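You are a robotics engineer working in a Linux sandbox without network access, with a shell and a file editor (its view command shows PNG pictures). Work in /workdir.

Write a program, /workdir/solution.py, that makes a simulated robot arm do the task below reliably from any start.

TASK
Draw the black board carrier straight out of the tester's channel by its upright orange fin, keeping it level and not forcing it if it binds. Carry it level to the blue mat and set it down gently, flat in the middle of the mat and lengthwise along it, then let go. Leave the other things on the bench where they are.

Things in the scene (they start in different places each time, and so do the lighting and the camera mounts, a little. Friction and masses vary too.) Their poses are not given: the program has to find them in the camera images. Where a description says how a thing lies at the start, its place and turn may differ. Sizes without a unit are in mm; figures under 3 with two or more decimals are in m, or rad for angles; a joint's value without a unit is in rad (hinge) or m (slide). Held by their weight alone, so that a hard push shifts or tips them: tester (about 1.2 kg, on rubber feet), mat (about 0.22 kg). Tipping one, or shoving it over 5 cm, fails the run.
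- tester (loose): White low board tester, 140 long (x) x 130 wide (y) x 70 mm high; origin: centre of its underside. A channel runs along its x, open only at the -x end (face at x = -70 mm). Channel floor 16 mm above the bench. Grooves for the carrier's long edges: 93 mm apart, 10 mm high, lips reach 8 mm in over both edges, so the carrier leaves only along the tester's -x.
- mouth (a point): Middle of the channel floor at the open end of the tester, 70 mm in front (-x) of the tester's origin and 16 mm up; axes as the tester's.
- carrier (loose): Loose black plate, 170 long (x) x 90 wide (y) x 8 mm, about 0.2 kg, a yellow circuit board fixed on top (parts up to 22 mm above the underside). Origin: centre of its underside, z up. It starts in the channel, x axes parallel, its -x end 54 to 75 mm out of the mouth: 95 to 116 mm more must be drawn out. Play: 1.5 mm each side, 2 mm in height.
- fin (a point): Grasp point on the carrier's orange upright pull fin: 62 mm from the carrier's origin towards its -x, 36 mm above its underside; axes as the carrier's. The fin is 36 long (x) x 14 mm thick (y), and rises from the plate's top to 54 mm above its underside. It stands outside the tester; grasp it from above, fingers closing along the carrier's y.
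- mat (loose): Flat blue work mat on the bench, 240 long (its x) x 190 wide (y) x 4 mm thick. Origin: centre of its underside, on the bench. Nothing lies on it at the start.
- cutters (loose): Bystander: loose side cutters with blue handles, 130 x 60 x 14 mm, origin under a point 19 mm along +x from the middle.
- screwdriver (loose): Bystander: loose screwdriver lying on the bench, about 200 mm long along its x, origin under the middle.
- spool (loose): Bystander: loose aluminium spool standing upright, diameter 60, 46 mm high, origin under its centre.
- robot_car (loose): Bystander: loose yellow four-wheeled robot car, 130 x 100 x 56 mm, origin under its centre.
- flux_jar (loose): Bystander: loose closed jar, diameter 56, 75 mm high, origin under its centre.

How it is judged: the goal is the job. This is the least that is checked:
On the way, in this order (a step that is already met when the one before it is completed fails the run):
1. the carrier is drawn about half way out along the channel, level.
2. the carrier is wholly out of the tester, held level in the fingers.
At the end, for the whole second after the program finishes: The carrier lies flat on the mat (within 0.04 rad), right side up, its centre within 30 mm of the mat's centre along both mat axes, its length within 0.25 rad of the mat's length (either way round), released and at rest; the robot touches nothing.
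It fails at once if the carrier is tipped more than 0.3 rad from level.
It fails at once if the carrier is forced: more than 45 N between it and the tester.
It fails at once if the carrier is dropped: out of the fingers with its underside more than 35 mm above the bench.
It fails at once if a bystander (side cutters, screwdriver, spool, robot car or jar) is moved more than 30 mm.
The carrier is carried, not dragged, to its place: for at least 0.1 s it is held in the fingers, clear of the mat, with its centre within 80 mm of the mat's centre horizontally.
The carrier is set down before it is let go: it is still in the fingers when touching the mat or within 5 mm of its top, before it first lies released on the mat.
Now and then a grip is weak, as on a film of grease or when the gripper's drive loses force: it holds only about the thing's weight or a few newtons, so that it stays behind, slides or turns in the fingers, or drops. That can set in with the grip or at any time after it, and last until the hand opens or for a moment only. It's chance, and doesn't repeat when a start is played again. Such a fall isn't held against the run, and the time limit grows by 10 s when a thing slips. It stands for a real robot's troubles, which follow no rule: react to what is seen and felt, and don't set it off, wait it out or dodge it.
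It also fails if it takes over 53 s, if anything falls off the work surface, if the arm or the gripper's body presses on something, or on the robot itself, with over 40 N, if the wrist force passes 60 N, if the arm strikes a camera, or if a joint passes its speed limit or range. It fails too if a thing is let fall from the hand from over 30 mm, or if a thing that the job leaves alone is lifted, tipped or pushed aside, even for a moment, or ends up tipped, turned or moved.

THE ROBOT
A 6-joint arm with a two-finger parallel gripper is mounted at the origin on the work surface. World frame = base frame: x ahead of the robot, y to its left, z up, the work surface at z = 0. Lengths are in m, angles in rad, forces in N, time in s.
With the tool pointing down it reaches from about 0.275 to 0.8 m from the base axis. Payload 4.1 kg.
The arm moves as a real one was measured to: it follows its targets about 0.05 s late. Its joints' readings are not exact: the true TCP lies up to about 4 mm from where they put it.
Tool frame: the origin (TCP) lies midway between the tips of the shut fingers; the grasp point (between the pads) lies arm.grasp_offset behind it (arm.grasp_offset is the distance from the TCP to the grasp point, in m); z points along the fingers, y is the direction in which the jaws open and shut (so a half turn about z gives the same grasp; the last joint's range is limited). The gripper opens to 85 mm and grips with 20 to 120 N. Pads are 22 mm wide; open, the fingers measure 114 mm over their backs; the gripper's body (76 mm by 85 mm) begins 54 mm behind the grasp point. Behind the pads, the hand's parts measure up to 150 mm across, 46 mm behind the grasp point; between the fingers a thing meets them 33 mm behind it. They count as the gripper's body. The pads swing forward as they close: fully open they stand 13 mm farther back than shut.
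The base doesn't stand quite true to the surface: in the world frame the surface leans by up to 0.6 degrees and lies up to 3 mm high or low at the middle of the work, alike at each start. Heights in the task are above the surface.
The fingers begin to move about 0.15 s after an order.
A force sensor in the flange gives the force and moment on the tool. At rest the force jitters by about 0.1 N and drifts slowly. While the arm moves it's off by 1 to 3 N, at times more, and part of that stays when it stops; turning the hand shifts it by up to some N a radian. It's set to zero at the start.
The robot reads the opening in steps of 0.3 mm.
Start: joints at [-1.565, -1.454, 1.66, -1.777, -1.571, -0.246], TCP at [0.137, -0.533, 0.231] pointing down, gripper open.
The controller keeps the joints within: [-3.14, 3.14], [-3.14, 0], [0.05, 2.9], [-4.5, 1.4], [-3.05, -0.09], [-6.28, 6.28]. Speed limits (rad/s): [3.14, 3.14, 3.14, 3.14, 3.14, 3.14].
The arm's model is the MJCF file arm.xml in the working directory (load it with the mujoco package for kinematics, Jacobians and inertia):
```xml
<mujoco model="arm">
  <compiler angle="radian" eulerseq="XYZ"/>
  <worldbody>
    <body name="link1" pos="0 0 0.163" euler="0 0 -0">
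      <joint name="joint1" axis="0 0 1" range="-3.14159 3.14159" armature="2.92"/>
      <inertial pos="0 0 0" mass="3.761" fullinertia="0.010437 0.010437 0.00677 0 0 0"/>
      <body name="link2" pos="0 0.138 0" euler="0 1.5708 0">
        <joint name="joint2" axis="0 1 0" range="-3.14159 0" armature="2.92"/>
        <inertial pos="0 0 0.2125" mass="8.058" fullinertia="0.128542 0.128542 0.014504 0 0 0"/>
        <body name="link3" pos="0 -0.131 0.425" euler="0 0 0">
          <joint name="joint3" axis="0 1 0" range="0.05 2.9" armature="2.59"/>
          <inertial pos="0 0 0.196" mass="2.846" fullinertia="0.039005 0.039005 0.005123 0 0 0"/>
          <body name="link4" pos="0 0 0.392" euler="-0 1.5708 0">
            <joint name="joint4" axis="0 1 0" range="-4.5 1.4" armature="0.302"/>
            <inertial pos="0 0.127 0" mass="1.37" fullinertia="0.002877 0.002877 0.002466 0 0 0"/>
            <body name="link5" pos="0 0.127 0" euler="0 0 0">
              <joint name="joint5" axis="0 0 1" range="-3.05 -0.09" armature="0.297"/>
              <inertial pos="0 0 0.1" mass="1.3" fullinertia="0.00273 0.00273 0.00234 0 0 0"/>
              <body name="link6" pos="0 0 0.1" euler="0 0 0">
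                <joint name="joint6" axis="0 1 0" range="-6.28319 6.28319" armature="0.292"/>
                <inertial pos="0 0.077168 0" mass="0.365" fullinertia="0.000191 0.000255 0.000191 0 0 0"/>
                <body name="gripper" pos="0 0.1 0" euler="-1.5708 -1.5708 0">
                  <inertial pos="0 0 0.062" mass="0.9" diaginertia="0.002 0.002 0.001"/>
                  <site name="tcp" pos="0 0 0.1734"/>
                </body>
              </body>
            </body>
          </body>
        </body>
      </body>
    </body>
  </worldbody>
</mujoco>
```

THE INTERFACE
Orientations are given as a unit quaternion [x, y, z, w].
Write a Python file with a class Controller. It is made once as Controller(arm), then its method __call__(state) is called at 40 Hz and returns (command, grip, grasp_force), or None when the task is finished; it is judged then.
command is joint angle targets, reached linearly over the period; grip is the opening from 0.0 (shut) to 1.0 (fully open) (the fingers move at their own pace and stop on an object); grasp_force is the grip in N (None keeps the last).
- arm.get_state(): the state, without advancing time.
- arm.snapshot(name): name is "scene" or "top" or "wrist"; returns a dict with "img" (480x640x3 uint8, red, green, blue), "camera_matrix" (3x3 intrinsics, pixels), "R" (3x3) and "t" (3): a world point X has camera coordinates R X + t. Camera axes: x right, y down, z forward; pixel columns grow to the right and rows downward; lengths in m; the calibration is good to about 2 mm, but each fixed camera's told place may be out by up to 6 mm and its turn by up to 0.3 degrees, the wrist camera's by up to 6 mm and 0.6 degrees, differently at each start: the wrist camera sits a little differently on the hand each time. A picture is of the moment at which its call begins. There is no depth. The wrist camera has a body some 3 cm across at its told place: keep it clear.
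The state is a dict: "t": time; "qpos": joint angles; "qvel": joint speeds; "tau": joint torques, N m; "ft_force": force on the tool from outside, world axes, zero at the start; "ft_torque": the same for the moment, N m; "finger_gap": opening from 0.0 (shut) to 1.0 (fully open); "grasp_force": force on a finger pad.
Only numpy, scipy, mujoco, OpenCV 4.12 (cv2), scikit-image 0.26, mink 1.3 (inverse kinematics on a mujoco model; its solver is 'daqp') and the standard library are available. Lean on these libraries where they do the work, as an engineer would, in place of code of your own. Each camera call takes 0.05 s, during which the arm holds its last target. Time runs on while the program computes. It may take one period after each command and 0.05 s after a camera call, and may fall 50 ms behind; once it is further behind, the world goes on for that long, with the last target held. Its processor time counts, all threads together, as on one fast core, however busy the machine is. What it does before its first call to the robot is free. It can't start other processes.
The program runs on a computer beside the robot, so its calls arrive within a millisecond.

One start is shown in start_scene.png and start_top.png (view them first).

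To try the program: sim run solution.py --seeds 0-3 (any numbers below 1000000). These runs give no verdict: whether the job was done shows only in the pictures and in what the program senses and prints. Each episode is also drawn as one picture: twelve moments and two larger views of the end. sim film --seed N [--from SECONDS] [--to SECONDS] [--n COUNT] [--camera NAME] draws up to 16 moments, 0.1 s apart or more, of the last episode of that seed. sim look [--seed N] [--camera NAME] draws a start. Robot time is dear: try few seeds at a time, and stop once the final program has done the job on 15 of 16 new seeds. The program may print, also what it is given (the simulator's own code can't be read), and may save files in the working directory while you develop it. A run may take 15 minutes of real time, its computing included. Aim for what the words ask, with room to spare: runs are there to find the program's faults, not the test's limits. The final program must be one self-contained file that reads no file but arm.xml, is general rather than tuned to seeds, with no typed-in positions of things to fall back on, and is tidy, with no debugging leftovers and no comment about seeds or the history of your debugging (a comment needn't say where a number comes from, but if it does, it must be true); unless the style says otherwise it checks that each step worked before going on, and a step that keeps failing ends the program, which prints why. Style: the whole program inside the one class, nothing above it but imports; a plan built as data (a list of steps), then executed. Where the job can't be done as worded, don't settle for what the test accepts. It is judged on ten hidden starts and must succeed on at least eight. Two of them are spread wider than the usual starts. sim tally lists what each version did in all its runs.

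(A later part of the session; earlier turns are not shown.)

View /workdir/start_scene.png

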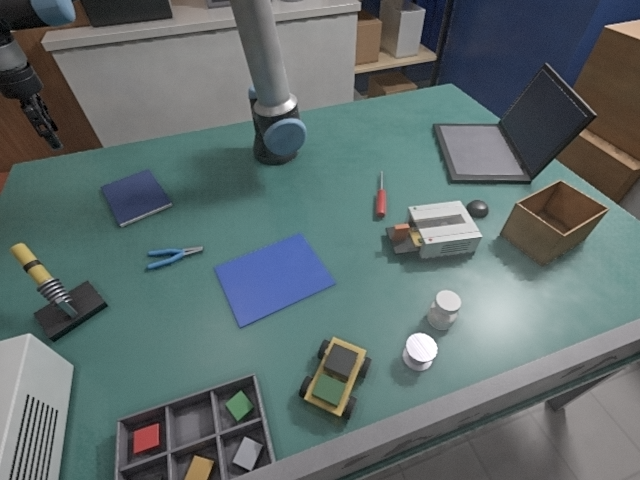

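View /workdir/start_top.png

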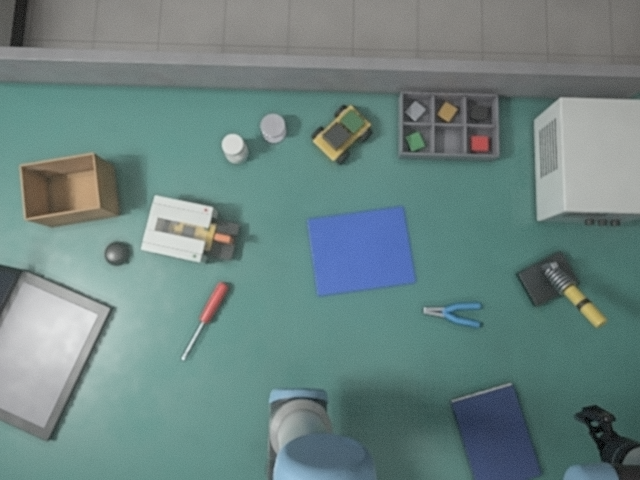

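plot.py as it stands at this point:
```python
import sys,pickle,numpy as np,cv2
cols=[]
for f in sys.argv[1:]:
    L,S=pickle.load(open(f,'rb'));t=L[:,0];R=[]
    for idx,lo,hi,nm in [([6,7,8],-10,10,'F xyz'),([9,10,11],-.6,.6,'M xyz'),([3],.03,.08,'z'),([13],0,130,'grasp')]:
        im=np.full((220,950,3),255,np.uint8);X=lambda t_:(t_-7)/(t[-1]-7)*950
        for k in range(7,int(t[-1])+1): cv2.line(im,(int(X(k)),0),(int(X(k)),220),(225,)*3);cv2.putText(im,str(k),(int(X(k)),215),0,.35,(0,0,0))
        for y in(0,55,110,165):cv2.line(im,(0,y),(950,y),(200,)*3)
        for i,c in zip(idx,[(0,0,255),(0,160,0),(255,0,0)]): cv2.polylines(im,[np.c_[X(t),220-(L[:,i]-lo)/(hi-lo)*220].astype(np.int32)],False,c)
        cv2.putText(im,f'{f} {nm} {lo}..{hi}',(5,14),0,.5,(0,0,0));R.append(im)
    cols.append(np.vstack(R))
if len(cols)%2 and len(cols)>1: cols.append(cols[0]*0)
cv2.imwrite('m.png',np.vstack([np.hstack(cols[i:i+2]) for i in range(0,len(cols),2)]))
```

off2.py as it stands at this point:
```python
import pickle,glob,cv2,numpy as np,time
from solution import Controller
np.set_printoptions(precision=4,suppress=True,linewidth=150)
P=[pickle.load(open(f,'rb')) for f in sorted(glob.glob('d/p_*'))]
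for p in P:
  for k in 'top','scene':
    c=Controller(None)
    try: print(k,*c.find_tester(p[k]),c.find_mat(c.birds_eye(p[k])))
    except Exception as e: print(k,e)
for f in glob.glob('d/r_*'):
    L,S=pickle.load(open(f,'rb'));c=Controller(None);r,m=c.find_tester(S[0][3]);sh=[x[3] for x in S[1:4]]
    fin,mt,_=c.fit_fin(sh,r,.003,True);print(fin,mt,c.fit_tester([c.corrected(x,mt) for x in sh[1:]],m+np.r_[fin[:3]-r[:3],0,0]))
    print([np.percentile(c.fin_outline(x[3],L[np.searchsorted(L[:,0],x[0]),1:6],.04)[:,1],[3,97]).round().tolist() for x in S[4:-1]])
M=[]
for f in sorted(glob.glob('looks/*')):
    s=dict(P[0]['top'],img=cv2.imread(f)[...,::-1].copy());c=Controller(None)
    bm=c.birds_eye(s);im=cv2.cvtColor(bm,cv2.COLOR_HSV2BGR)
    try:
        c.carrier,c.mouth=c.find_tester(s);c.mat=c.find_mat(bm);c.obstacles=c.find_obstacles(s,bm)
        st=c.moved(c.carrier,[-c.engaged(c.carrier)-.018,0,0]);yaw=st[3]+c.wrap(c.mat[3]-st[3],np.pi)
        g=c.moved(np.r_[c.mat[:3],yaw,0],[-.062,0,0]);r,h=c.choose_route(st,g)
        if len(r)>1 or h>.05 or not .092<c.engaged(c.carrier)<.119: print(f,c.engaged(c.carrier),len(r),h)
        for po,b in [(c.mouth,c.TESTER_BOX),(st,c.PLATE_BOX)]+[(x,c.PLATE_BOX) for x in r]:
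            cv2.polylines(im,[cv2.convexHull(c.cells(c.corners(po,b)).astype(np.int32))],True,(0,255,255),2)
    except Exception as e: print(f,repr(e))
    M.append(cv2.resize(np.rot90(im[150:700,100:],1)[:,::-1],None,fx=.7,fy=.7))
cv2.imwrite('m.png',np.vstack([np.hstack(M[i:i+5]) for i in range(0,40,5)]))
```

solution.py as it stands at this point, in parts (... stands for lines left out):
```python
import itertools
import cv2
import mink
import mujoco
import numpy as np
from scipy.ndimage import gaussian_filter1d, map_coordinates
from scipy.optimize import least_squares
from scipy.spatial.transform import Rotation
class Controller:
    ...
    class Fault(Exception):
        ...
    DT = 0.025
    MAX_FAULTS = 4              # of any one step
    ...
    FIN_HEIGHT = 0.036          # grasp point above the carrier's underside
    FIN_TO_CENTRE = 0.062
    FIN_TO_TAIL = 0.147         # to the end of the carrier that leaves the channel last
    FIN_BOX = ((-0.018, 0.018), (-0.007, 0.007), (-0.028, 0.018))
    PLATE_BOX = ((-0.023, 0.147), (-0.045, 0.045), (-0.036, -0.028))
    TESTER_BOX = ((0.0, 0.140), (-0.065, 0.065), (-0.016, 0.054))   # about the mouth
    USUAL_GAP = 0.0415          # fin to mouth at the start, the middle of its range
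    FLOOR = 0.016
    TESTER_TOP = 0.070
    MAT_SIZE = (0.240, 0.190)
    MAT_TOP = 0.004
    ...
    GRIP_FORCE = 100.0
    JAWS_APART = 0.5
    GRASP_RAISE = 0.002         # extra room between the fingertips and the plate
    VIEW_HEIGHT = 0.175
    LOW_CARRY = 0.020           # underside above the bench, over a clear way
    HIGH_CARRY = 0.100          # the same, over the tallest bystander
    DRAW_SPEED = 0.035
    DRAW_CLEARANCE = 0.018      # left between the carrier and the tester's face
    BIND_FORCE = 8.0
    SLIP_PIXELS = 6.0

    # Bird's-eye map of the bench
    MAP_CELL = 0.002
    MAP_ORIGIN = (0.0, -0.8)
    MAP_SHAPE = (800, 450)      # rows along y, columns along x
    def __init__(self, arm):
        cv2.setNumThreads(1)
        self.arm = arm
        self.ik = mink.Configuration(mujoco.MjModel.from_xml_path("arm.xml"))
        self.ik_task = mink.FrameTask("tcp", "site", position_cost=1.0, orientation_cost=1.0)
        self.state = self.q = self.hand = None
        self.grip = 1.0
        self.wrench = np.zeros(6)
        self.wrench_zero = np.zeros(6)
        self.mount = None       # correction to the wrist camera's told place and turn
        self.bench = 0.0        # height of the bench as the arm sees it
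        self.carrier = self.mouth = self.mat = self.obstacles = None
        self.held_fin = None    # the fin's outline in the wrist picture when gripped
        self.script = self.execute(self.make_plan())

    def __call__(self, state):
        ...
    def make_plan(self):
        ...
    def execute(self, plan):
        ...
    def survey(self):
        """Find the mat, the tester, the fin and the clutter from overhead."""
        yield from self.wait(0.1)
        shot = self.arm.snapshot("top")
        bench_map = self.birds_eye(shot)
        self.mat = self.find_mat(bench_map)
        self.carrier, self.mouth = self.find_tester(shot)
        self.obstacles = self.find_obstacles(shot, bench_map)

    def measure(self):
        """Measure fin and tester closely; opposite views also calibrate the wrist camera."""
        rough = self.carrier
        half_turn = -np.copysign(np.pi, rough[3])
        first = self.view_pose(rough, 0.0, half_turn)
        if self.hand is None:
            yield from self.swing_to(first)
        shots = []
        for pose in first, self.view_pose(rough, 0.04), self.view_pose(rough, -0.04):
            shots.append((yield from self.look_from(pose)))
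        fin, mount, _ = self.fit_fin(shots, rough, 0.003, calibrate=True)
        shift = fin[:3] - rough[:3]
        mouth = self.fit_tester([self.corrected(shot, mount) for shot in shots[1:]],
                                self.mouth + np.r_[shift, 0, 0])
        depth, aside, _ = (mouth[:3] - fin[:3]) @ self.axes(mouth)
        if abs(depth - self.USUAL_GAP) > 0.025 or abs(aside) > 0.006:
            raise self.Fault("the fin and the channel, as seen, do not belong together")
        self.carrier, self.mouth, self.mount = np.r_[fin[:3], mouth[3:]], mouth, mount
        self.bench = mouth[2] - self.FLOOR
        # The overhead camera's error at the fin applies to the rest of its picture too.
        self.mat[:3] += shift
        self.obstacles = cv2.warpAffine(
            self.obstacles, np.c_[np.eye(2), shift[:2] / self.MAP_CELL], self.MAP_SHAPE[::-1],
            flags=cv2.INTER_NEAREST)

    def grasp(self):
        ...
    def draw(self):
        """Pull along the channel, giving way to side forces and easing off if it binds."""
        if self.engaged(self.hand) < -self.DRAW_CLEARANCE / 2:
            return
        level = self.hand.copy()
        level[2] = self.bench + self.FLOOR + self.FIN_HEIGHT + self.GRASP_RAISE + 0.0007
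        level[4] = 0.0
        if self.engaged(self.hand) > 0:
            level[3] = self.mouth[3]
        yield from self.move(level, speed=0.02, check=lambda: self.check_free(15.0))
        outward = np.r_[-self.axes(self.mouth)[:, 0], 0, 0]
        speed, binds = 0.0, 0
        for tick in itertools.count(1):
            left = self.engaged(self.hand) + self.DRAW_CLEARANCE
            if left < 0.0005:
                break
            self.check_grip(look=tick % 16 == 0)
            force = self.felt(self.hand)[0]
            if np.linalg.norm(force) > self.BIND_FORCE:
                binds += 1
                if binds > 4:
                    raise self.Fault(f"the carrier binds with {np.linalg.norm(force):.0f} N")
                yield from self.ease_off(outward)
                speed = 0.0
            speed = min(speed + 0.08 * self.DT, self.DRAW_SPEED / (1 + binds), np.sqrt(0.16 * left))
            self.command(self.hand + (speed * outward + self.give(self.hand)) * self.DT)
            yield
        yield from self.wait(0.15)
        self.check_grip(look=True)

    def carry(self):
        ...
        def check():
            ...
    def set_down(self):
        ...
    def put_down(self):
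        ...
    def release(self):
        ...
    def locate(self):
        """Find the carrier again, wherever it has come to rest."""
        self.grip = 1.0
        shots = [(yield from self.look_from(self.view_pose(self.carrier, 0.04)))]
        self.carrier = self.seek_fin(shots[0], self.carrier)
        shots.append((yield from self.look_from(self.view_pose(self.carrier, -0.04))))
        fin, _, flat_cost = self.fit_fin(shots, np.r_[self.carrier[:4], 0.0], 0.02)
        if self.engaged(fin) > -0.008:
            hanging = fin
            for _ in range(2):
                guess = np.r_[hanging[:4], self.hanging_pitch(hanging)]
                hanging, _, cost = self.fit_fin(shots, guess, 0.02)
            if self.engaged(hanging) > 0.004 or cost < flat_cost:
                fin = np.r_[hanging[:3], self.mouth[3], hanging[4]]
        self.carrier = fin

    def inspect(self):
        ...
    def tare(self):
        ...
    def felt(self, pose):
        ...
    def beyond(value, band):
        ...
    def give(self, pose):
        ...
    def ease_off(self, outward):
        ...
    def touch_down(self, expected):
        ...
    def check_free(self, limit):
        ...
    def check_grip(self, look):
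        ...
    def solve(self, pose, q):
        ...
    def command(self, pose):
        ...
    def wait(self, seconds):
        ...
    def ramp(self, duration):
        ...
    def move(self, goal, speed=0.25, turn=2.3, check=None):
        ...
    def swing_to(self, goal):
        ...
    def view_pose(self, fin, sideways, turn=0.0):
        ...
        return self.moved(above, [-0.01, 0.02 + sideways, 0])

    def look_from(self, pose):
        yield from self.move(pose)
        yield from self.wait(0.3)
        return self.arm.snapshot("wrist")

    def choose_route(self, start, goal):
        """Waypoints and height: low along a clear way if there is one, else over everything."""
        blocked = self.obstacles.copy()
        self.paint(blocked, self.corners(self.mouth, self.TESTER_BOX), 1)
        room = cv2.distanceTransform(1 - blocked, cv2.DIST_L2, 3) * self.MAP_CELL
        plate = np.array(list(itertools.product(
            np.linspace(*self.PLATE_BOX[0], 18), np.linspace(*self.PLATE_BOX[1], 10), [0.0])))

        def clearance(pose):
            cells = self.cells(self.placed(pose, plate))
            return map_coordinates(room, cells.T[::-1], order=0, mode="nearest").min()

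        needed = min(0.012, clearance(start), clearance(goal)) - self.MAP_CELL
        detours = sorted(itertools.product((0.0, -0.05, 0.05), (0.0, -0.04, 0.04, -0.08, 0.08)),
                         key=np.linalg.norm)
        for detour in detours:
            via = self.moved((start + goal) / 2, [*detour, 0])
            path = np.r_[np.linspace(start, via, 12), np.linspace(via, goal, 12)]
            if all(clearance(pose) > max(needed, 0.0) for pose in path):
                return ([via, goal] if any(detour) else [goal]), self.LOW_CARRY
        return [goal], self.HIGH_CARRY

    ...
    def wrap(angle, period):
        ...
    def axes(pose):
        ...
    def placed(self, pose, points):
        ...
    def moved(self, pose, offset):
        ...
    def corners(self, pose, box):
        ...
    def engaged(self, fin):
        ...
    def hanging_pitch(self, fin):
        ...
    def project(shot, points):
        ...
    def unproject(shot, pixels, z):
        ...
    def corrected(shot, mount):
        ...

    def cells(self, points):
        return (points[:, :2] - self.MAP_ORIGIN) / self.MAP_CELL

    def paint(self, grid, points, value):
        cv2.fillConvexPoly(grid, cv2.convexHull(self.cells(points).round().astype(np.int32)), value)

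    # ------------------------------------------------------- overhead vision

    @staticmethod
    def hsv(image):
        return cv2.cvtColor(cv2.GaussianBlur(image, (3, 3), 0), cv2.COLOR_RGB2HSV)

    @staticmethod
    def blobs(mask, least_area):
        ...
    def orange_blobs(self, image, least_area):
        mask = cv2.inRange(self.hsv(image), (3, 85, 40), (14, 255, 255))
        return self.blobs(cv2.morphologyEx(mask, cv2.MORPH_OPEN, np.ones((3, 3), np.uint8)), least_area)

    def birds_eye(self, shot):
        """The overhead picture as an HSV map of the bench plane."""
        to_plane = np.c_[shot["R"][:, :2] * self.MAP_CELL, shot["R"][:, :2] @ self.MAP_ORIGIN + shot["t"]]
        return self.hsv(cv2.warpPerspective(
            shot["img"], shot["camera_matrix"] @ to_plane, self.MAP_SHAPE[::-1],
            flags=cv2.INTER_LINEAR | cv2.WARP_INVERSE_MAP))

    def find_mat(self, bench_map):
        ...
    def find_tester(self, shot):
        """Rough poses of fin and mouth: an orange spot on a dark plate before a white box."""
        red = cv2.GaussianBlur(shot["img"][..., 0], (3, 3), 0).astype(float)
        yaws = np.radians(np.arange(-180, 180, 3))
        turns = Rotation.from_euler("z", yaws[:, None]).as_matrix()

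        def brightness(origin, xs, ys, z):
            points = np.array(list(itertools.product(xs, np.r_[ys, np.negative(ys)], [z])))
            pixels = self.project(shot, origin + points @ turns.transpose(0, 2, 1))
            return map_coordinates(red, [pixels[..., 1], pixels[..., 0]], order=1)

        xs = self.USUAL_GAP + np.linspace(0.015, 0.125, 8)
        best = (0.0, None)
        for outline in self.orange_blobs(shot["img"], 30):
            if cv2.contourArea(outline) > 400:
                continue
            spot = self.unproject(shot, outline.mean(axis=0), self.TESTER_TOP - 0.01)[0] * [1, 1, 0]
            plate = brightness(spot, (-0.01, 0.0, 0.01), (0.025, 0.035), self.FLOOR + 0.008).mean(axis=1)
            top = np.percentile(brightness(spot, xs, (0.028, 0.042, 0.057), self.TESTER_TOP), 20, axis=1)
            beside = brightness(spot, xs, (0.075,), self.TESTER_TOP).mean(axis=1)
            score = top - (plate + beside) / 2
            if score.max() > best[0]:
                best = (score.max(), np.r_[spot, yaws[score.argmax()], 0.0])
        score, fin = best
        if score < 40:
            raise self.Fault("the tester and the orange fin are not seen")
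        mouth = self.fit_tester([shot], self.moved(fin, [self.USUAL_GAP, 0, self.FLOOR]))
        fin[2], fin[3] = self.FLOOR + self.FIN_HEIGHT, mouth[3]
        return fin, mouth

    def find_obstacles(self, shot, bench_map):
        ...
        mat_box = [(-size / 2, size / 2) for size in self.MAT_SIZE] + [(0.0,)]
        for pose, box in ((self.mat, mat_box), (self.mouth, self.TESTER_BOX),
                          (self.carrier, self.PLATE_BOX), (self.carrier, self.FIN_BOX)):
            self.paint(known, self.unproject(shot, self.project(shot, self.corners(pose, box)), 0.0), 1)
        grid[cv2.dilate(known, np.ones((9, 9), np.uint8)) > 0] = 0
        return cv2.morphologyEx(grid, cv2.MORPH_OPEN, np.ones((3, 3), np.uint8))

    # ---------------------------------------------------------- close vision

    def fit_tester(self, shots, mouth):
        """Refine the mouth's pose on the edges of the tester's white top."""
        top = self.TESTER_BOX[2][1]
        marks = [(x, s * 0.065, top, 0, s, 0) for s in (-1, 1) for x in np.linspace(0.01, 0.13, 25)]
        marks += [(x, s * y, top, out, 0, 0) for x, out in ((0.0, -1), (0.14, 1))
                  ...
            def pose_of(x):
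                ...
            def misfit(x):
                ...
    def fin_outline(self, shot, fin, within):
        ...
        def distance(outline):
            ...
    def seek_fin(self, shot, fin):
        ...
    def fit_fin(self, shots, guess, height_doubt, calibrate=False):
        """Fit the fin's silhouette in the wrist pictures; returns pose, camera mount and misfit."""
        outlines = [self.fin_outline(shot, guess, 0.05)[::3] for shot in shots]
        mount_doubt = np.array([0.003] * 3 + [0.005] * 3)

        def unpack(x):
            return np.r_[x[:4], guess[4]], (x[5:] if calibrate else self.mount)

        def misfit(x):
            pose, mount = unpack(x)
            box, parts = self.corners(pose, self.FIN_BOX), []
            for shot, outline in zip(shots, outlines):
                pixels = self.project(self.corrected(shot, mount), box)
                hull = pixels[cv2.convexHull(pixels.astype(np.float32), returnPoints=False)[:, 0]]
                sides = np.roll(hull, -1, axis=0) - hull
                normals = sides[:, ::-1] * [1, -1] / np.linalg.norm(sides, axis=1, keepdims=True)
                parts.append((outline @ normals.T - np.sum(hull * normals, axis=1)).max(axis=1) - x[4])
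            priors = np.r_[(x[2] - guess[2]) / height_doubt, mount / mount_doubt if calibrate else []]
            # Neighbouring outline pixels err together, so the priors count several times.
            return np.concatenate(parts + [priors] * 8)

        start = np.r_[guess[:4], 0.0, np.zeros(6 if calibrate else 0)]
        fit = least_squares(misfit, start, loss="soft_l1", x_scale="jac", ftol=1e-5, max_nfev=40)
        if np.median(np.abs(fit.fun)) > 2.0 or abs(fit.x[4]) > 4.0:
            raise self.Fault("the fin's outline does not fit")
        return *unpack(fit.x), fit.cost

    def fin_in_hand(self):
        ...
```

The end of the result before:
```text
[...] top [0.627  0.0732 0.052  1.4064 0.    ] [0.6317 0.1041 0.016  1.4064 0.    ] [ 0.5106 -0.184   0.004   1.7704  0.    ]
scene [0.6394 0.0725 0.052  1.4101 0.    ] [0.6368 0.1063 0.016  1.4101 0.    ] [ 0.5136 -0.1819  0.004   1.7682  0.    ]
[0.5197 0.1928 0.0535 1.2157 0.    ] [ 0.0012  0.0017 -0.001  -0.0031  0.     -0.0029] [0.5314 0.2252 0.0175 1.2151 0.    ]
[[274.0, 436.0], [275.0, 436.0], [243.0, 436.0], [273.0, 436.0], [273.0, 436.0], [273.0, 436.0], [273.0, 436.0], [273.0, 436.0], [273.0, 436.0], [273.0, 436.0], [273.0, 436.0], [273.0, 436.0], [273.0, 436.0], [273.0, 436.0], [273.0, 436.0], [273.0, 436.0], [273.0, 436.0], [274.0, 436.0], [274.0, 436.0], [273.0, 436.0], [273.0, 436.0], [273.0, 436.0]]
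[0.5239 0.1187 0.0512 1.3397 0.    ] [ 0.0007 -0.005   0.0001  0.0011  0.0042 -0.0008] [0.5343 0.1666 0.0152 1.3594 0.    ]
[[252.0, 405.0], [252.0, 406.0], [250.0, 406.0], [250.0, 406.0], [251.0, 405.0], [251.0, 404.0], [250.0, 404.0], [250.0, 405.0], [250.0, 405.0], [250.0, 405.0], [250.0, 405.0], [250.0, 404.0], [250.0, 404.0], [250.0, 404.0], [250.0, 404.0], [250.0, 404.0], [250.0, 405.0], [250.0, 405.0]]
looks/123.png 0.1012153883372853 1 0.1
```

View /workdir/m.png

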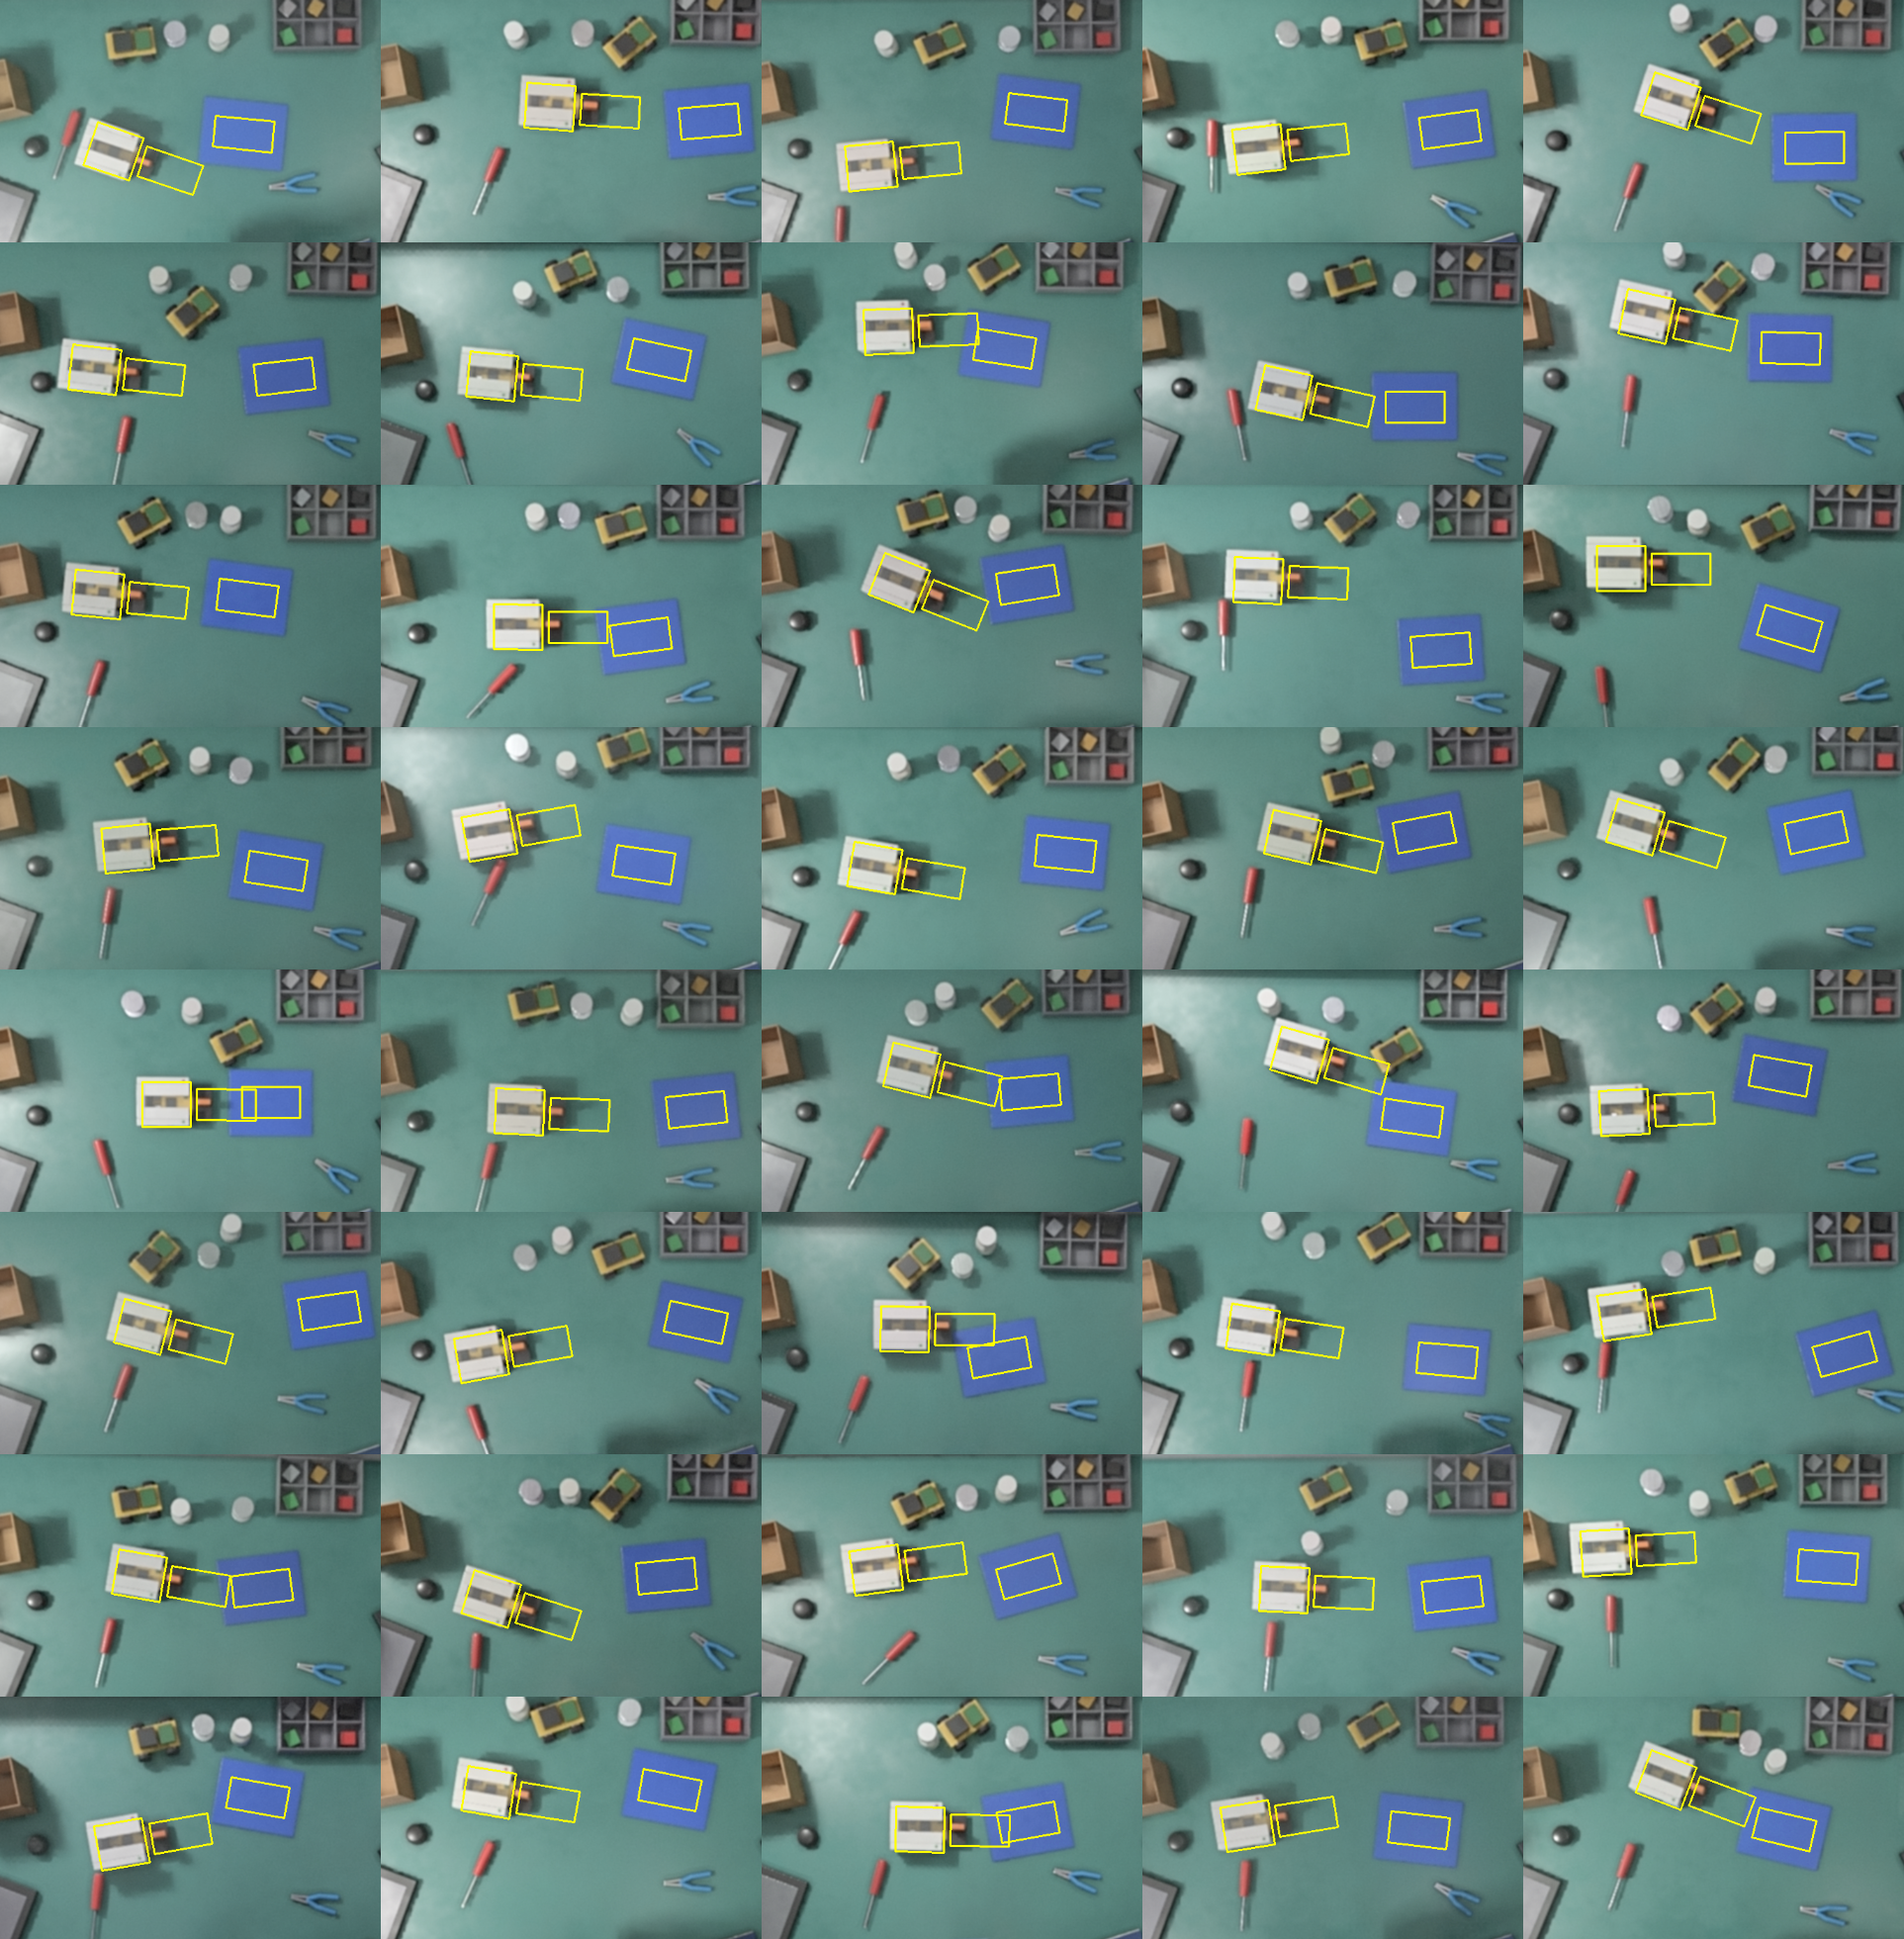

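```bash
cd /workdir; python - <<'E'
s=open('solution.py').read()
def rep(a,b):
    global s
    assert s.count(a)==1,a
    s=s.replace(a,b)
rep('''        mask = cv2.inRange(self.hsv(image), (3, 85, 40), (14, 255, 255))
''','''        hsv = self.hsv(image)
        chroma = cv2.multiply(hsv[..., 1], hsv[..., 2], scale=1 / 255)
        mask = cv2.inRange(hsv, (3, 75, 0), (14, 255, 255)) & cv2.inRange(chroma, 33, 255)
''')
rep("[0.003] * 3 + [0.005] * 3","[0.004, 0.004, 0.004, 0.006, 0.006, 0.02]")
rep("self.TESTER_TOP - 0.01)[0] * [1, 1, 0]","fin_middle)[0] * [1, 1, 0]")
rep("        best = (0.0, None)\n","        fin_middle = self.FLOOR + self.FIN_HEIGHT + np.mean(self.FIN_BOX[2])\n        best = (0.0, None)\n")
rep('''self.arm.snapshot("top")''','''self.arm.snapshot(next(self.fixed_cameras))''')
rep('''        self.grip = 1.0
        self.wrench =''','''        self.grip = 1.0
        self.fixed_cameras = itertools.cycle(["top", "scene"])
        self.wrench =''')
rep("and the clutter from overhead.","and the clutter; a retry uses the other camera.")
rep("# The overhead camera's error","# The fixed camera's error")
rep("The overhead picture as","A fixed camera's picture as")
rep("# ------------------------------------------------------- overhead vision","# --------------------------------------------------------- fixed cameras")
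rep("# ---------------------------------------------------------- close vision","# ---------------------------------------------------------- wrist camera")
rep("    DRAW_CLEARANCE = 0.018      # left between the carrier and the tester's face\n","    DRAW_GAPS = (0.018, 0.014, 0.010, 0.006)    # from the drawn carrier to the tester\n")
rep('''        if self.engaged(self.hand) < -self.DRAW_CLEARANCE / 2:
            return
''','''        if self.engaged(self.hand) < -min(self.DRAW_GAPS):
            return
        gap = self.choose_gap()
''')
rep("self.engaged(self.hand) + self.DRAW_CLEARANCE","self.engaged(self.hand) + gap")
a=s.index("    def choose_route");b=s.index("        needed = min(")
s=s[:a]+'''    def clearance_from(self, blocked):
        """Function giving the distance from the carrier, at a pose, to the blocked cells."""
        room = cv2.distanceTransform(1 - blocked, cv2.DIST_L2, 3) * self.MAP_CELL
        plate = np.array(list(itertools.product(
            np.linspace(*self.PLATE_BOX[0], 18), np.linspace(*self.PLATE_BOX[1], 10), [0.0])))

        def clearance(pose):
            cells = self.cells(self.placed(pose, plate))
            return map_coordinates(room, cells.T[::-1], order=0, mode="nearest").min()

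        return clearance

    def choose_gap(self):
        """How far past the mouth to draw: less if something stands ahead."""
        clearance = self.clearance_from(self.obstacles)
        for gap in self.DRAW_GAPS:
            if clearance(self.moved(self.mouth, [-self.FIN_TO_TAIL - gap, 0, 0])) > 0.008:
                break
        return gap

    def choose_route(self, start, goal):
        """Waypoints and height: low along a clear way if there is one, else over everything."""
        blocked = self.obstacles.copy()
        self.paint(blocked, self.corners(self.mouth, self.TESTER_BOX), 1)
        clearance = self.clearance_from(blocked)
'''+s[b:]
rep('''            if all(clearance(pose) > max(needed, 0.0) for pose in path):''','''            if all(clearance(pose) > max(needed, 0.0) for pose in path[1:]):''')
open('solution.py','w').write(s)
E
sed -i 's/-c.engaged(c.carrier)-.018/-c.engaged(c.carrier)-c.choose_gap()/; s/len(r),h)/len(r),h,c.choose_gap())/; s/if len(r)>1 or/if c.choose_gap()<.018 or len(r)>1 or/' off2.py; python off2.py; rm d/r_*; cat solution.py tail.py > dev.py; sim run dev.py --seeds 123,139,109,112; python plot.py d/r_*
```

View /workdir/m.png

```text
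top [0.4082 0.2128 0.052  1.2158 0.    ] [0.4248 0.2551 0.016  1.2158 0.    ] [ 0.478  -0.271   0.004   1.5708  0.    ]
scene [0.4141 0.2073 0.052  1.2092 0.    ] [0.4296 0.2509 0.016  1.2092 0.    ] [ 0.48   -0.272   0.004   1.5708  0.    ]
top [0.4565 0.1452 0.052  1.6349 0.    ] [0.4539 0.1759 0.016  1.6349 0.    ] [ 0.5884 -0.2605  0.004   1.4382  0.    ]
scene [0.457  0.147  0.052  1.6328 0.    ] [0.4648 0.1741 0.016  1.6328 0.    ] [ 0.5943 -0.2582  0.004   1.4382  0.    ]
top [0.6296 0.0744 0.052  1.4058 0.    ] [0.6315 0.104  0.016  1.4058 0.    ] [ 0.5106 -0.184   0.004   1.7704  0.    ]
scene [0.628  0.0792 0.052  1.4088 0.    ] [0.6367 0.1064 0.016  1.4088 0.    ] [ 0.5136 -0.1819  0.004   1.7682  0.    ]
[0.5197 0.1929 0.0535 1.1973 0.    ] [ 0.0015  0.0022 -0.0022 -0.0035 -0.0016 -0.0146] [0.532  0.2249 0.0175 1.2029 0.    ]
[[275.0, 435.0], [276.0, 436.0], [274.0, 436.0], [274.0, 436.0], [274.0, 436.0], [273.0, 436.0], [273.0, 436.0], [273.0, 437.0], [273.0, 436.0], [273.0, 437.0], [273.0, 436.0], [273.0, 436.0], [273.0, 436.0], [273.0, 436.0], [273.0, 436.0], [273.0, 436.0], [273.0, 436.0], [273.0, 436.0], [273.0, 436.0], [273.0, 436.0], [273.0, 436.0], [273.0, 436.0]]
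[0.5241 0.119  0.0523 1.3666 0.    ] [-0.0023 -0.0044 -0.0014  0.0006  0.0163 -0.0001] [0.5343 0.1662 0.0163 1.357  0.    ]
[[253.0, 404.0], [252.0, 404.0], [252.0, 405.0], [251.0, 405.0], [251.0, 405.0], [251.0, 404.0], [251.0, 404.0], [251.0, 405.0], [251.0, 405.0], [251.0, 405.0], [251.0, 405.0], [251.0, 404.0], [251.0, 404.0], [251.0, 404.0], [251.0, 404.0], [251.0, 404.0], [251.0, 405.0], [251.0, 405.0]]
looks/109.png 0.10711821319007585 2 0.02 0.006
looks/123.png 0.10179460629537172 1 0.1 0.006
seed 123: ran (26.42 s)
  peaks (forces smoothed over 0.04 s; joint_speed as a share of its limit): {'wrist_N': 5.21, 'joint_speed': 0.73}
  printed:
    0.0 survey None None
    0.1 measure [0.6238 0.0223 0.052  1.3022 0.    ] [0.6321 0.0659 0.016  1.3022 0.    ]
    6.6 grasp [0.6192 0.0126 0.0537 1.302  0.    ] [0.6312 0.0567 0.0177 1.302  0.    ]
    10.1 draw [0.6192 0.0126 0.0537 1.302  0.    ] [0.6312 0.0567 0.0177 1.302  0.    ]
    14.2 carry [0.6192 0.0126 0.0537 1.302  0.    ] [0.6312 0.0567 0.0177 1.302  0.    ]
    18.8 set_down [0.6192 0.0126 0.0537 1.302  0.    ] [0.6312 0.0567 0.0177 1.302  0.    ]
    22.8 release [ 0.4588 -0.2658  0.04    1.44    0.    ] [0.6312 0.0567 0.0177 1.302  0.    ]
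    24.0 inspect [ 0.4588 -0.2658  0.04    1.44    0.    ] [0.6312 0.0567 0.0177 1.302  0.    ]
    Offset from the middle of the mat: 1 mm along, -1 mm across, -0.02 rad
    25.1 s: done, the carrier lies on the mat
    d/r_7838.pkl bench 0.001663719170839871 [-0.00171739  0.00030758 -0.00341855 -0.00086128  0.00466141 -0.01067039]
    fin [(10.1, [269.0, 430.0]), (10.6, [269.0, 430.0]), (11.1, [269.0, 430.0]), (11.5, [269.0, 430.0]), (12.0, [268.0, 429.0]), (12.4, [268.0, 429.0]), (12.9, [268.0, 429.0]), (13.3, [268.0, 429.0]), (13.8, [268.0, 429.0]), (14.2, [268.0, 429.0]), (14.6, [268.0, 429.0]), (15.1, [268.0, 429.0]), (15.5, [268.0, 429.0]), (15.9, [268.0, 429.0]), (16.4, [268.0, 429.0]), (16.9, [268.0, 429.0]), (17.3, [268.0, 429.0]), (17.8, [268.0, 429.0]), (18.2, [268.0, 429.0]), (18.8, [268.0, 429.0])]
seed 139: ran (32.3 s)
  peaks (forces smoothed over 0.04 s; joint_speed as a share of its limit): {'wrist_N': 6.04, 'joint_speed': 0.72}
  printed:
    0.0 survey None None
    0.1 measure [0.6259 0.0773 0.052  1.2456 0.    ] [0.6334 0.1066 0.016  1.2456 0.    ]
    6.8 grasp [0.6211 0.0766 0.0537 1.2399 0.    ] [0.6313 0.1067 0.0177 1.2399 0.    ]
    10.3 draw [0.6211 0.0766 0.0537 1.2399 0.    ] [0.6313 0.1067 0.0177 1.2399 0.    ]
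    11.7 s: draw failed: the fin has slipped in the fingers
    11.7 put_down [0.6211 0.0766 0.0537 1.2399 0.    ] [0.6313 0.1067 0.0177 1.2399 0.    ]
    11.9 release [0.6101 0.0446 0.0544 1.2399 0.    ] [0.6313 0.1067 0.0177 1.2399 0.    ]
    13.2 locate [0.6101 0.0446 0.0544 1.2399 0.    ] [0.6313 0.1067 0.0177 1.2399 0.    ]
    15.3 grasp [ 0.6097  0.0444  0.0518  1.2399 -0.0287] [0.6313 0.1067 0.0177 1.2399 0.    ]
    18.9 draw [ 0.6097  0.0444  0.0518  1.2399 -0.0287] [0.6313 0.1067 0.0177 1.2399 0.    ]
    22.8 carry [ 0.6097  0.0444  0.0518  1.2399 -0.0287] [0.6313 0.1067 0.0177 1.2399 0.    ]
    26.0 set_down [ 0.6097  0.0444  0.0518  1.2399 -0.0287] [0.6313 0.1067 0.0177 1.2399 0.    ]
    28.6 release [ 0.5091 -0.2341  0.04    1.3734  0.    ] [0.6313 0.1067 0.0177 1.2399 0.    ]
    29.9 inspect [ 0.5091 -0.2341  0.04    1.3734  0.    ] [0.6313 0.1067 0.0177 1.2399 0.    ]
    Offset from the middle of the mat: 1 mm along, -2 mm across, -0.02 rad
    30.9 s: done, the carrier lies on the mat
    d/r_6245.pkl bench 0.001736893462688384 [-0.00114157  0.0017419  -0.00285434 -0.00359631  0.00273738 -0.00356073]
    fin [(10.3, [279.0, 429.0]), (10.8, [275.0, 429.0]), (11.3, [275.0, 429.0]), (11.7, [272.0, 429.0]), (18.9, [274.0, 431.0]), (19.5, [274.0, 431.0]), (19.9, [274.0, 431.0]), (20.4, [273.0, 431.0]), (20.9, [273.0, 430.0]), (21.3, [273.0, 430.0]), (21.8, [273.0, 430.0]), (22.2, [273.0, 430.0]), (22.8, [273.0, 430.0]), (23.2, [273.0, 430.0]), (23.6, [273.0, 430.0]), (24.1, [273.0, 430.0]), (24.6, [273.0, 430.0]), (25.0, [273.0, 431.0]), (25.4, [273.0, 431.0]), (26.0, [273.0, 431.0])]
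seed 109: ran (25.1 s)
  peaks (forces smoothed over 0.04 s; joint_speed as a share of its limit): {'wrist_N': 4.55, 'joint_speed': 0.72}
  printed:
    0.0 survey None None
    0.1 measure [0.6447 0.1016 0.052  1.3811 0.    ] [0.6474 0.1371 0.016  1.3811 0.    ]
    6.6 grasp [0.6459 0.1051 0.0535 1.3823 0.    ] [0.6526 0.1417 0.0175 1.3823 0.    ]
    10.2 draw [0.6459 0.1051 0.0535 1.3823 0.    ] [0.6526 0.1417 0.0175 1.3823 0.    ]
    14.5 carry [0.6459 0.1051 0.0535 1.3823 0.    ] [0.6526 0.1417 0.0175 1.3823 0.    ]
    18.9 set_down [0.6459 0.1051 0.0535 1.3823 0.    ] [0.6526 0.1417 0.0175 1.3823 0.    ]
    21.4 release [ 0.5873 -0.2631  0.0401  1.5845  0.    ] [0.6526 0.1417 0.0175 1.3823 0.    ]
    22.7 inspect [ 0.5873 -0.2631  0.0401  1.5845  0.    ] [0.6526 0.1417 0.0175 1.3823 0.    ]
    Offset from the middle of the mat: 1 mm along, -0 mm across, -0.01 rad
    23.8 s: done, the carrier lies on the mat
    d/r_4874.pkl bench 0.0015267297673010882 [ 0.00445988 -0.00210778 -0.00480863  0.00103881  0.00689499  0.00193745]
    fin [(10.2, [259.0, 420.0]), (10.7, [260.0, 420.0]), (11.1, [260.0, 420.0]), (11.6, [260.0, 420.0]), (12.0, [259.0, 420.0]), (12.5, [259.0, 420.0]), (12.9, [259.0, 420.0]), (13.4, [259.0, 420.0]), (13.8, [259.0, 420.0]), (14.3, [259.0, 420.0]), (14.5, [259.0, 420.0]), (14.9, [259.0, 419.0]), (15.4, [259.0, 419.0]), (15.8, [259.0, 419.0]), (16.3, [259.0, 419.0]), (16.8, [259.0, 419.0]), (17.2, [259.0, 419.0]), (17.6, [259.0, 419.0]), (18.1, [259.0, 419.0]), (18.6, [259.0, 420.0]), (18.9, [259.0, 420.0])]
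seed 112: ran (32.57 s)
  peaks (forces smoothed over 0.04 s; joint_speed as a share of its limit): {'wrist_N': 4.25, 'joint_speed': 0.72}
  printed:
    0.0 survey None None
    0.1 measure [0.5565 0.0806 0.052  1.2125 0.    ] [0.5717 0.1247 0.016  1.2125 0.    ]
    6.8 grasp [0.5561 0.0705 0.053  1.2083 0.    ] [0.5733 0.1158 0.017  1.2083 0.    ]
    10.3 draw [0.5561 0.0705 0.053  1.2083 0.    ] [0.5733 0.1158 0.017  1.2083 0.    ]
    12.9 s: draw failed: the grip has lost its force
    12.9 put_down [0.5561 0.0705 0.053  1.2083 0.    ] [0.5733 0.1158 0.017  1.2083 0.    ]
    13.0 release [0.532  0.0069 0.0537 1.2083 0.    ] [0.5733 0.1158 0.017  1.2083 0.    ]
    14.2 locate [0.532  0.0069 0.0537 1.2083 0.    ] [0.5733 0.1158 0.017  1.2083 0.    ]
    16.4 grasp [ 0.5313  0.0051  0.0435  1.2083 -0.0801] [0.5733 0.1158 0.017  1.2083 0.    ]
    20.0 draw [ 0.5313  0.0051  0.0435  1.2083 -0.0801] [0.5733 0.1158 0.017  1.2083 0.    ]
    22.9 carry [ 0.5313  0.0051  0.0435  1.2083 -0.0801] [0.5733 0.1158 0.017  1.2083 0.    ]
    26.5 set_down [ 0.5313  0.0051  0.0435  1.2083 -0.0801] [0.5733 0.1158 0.017  1.2083 0.    ]
    28.9 release [ 0.6091 -0.2438  0.0404  1.7561  0.    ] [0.5733 0.1158 0.017  1.2083 0.    ]
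    30.2 inspect [ 0.6091 -0.2438  0.0404  1.7561  0.    ] [0.5733 0.1158 0.017  1.2083 0.    ]
    Offset from the middle of the mat: 0 mm along, -1 mm across, -0.01 rad
    31.2 s: done, the carrier lies on the mat
    d/r_7854.pkl bench 0.0009933718530737087 [ 0.00260888 -0.00130833 -0.00246466 -0.0004934   0.00301954 -0.01150708]
    fin [(10.3, [266.0, 424.0]), (10.8, [266.0, 424.0]), (11.3, [264.0, 424.0]), (11.8, [263.0, 425.0]), (12.2, [263.0, 424.0]), (12.7, [263.0, 425.0]), (20.0, [264.0, 426.0]), (21.2, [265.0, 426.0]), (21.7, [265.0, 426.0]), (22.1, [265.0, 426.0]), (22.6, [265.0, 426.0]), (22.9, [265.0, 426.0]), (23.3, [265.0, 426.0]), (23.7, [265.0, 426.0]), (24.2, [265.0, 426.0]), (24.6, [265.0, 425.0]), (25.1, [265.0, 426.0]), (25.5, [265.0, 426.0]), (26.0, [265.0, 427.0]), (26.5, [264.0, 426.0])]
seed 109 drawn, picture: /workdir/pics/film_10_109.png
seed 112 drawn, picture: /workdir/pics/film_10_112.png
seed 123 drawn, picture: /workdir/pics/film_10_123.png
seed 139 drawn, picture: /workdir/pics/film_10_139.png
4 run
```

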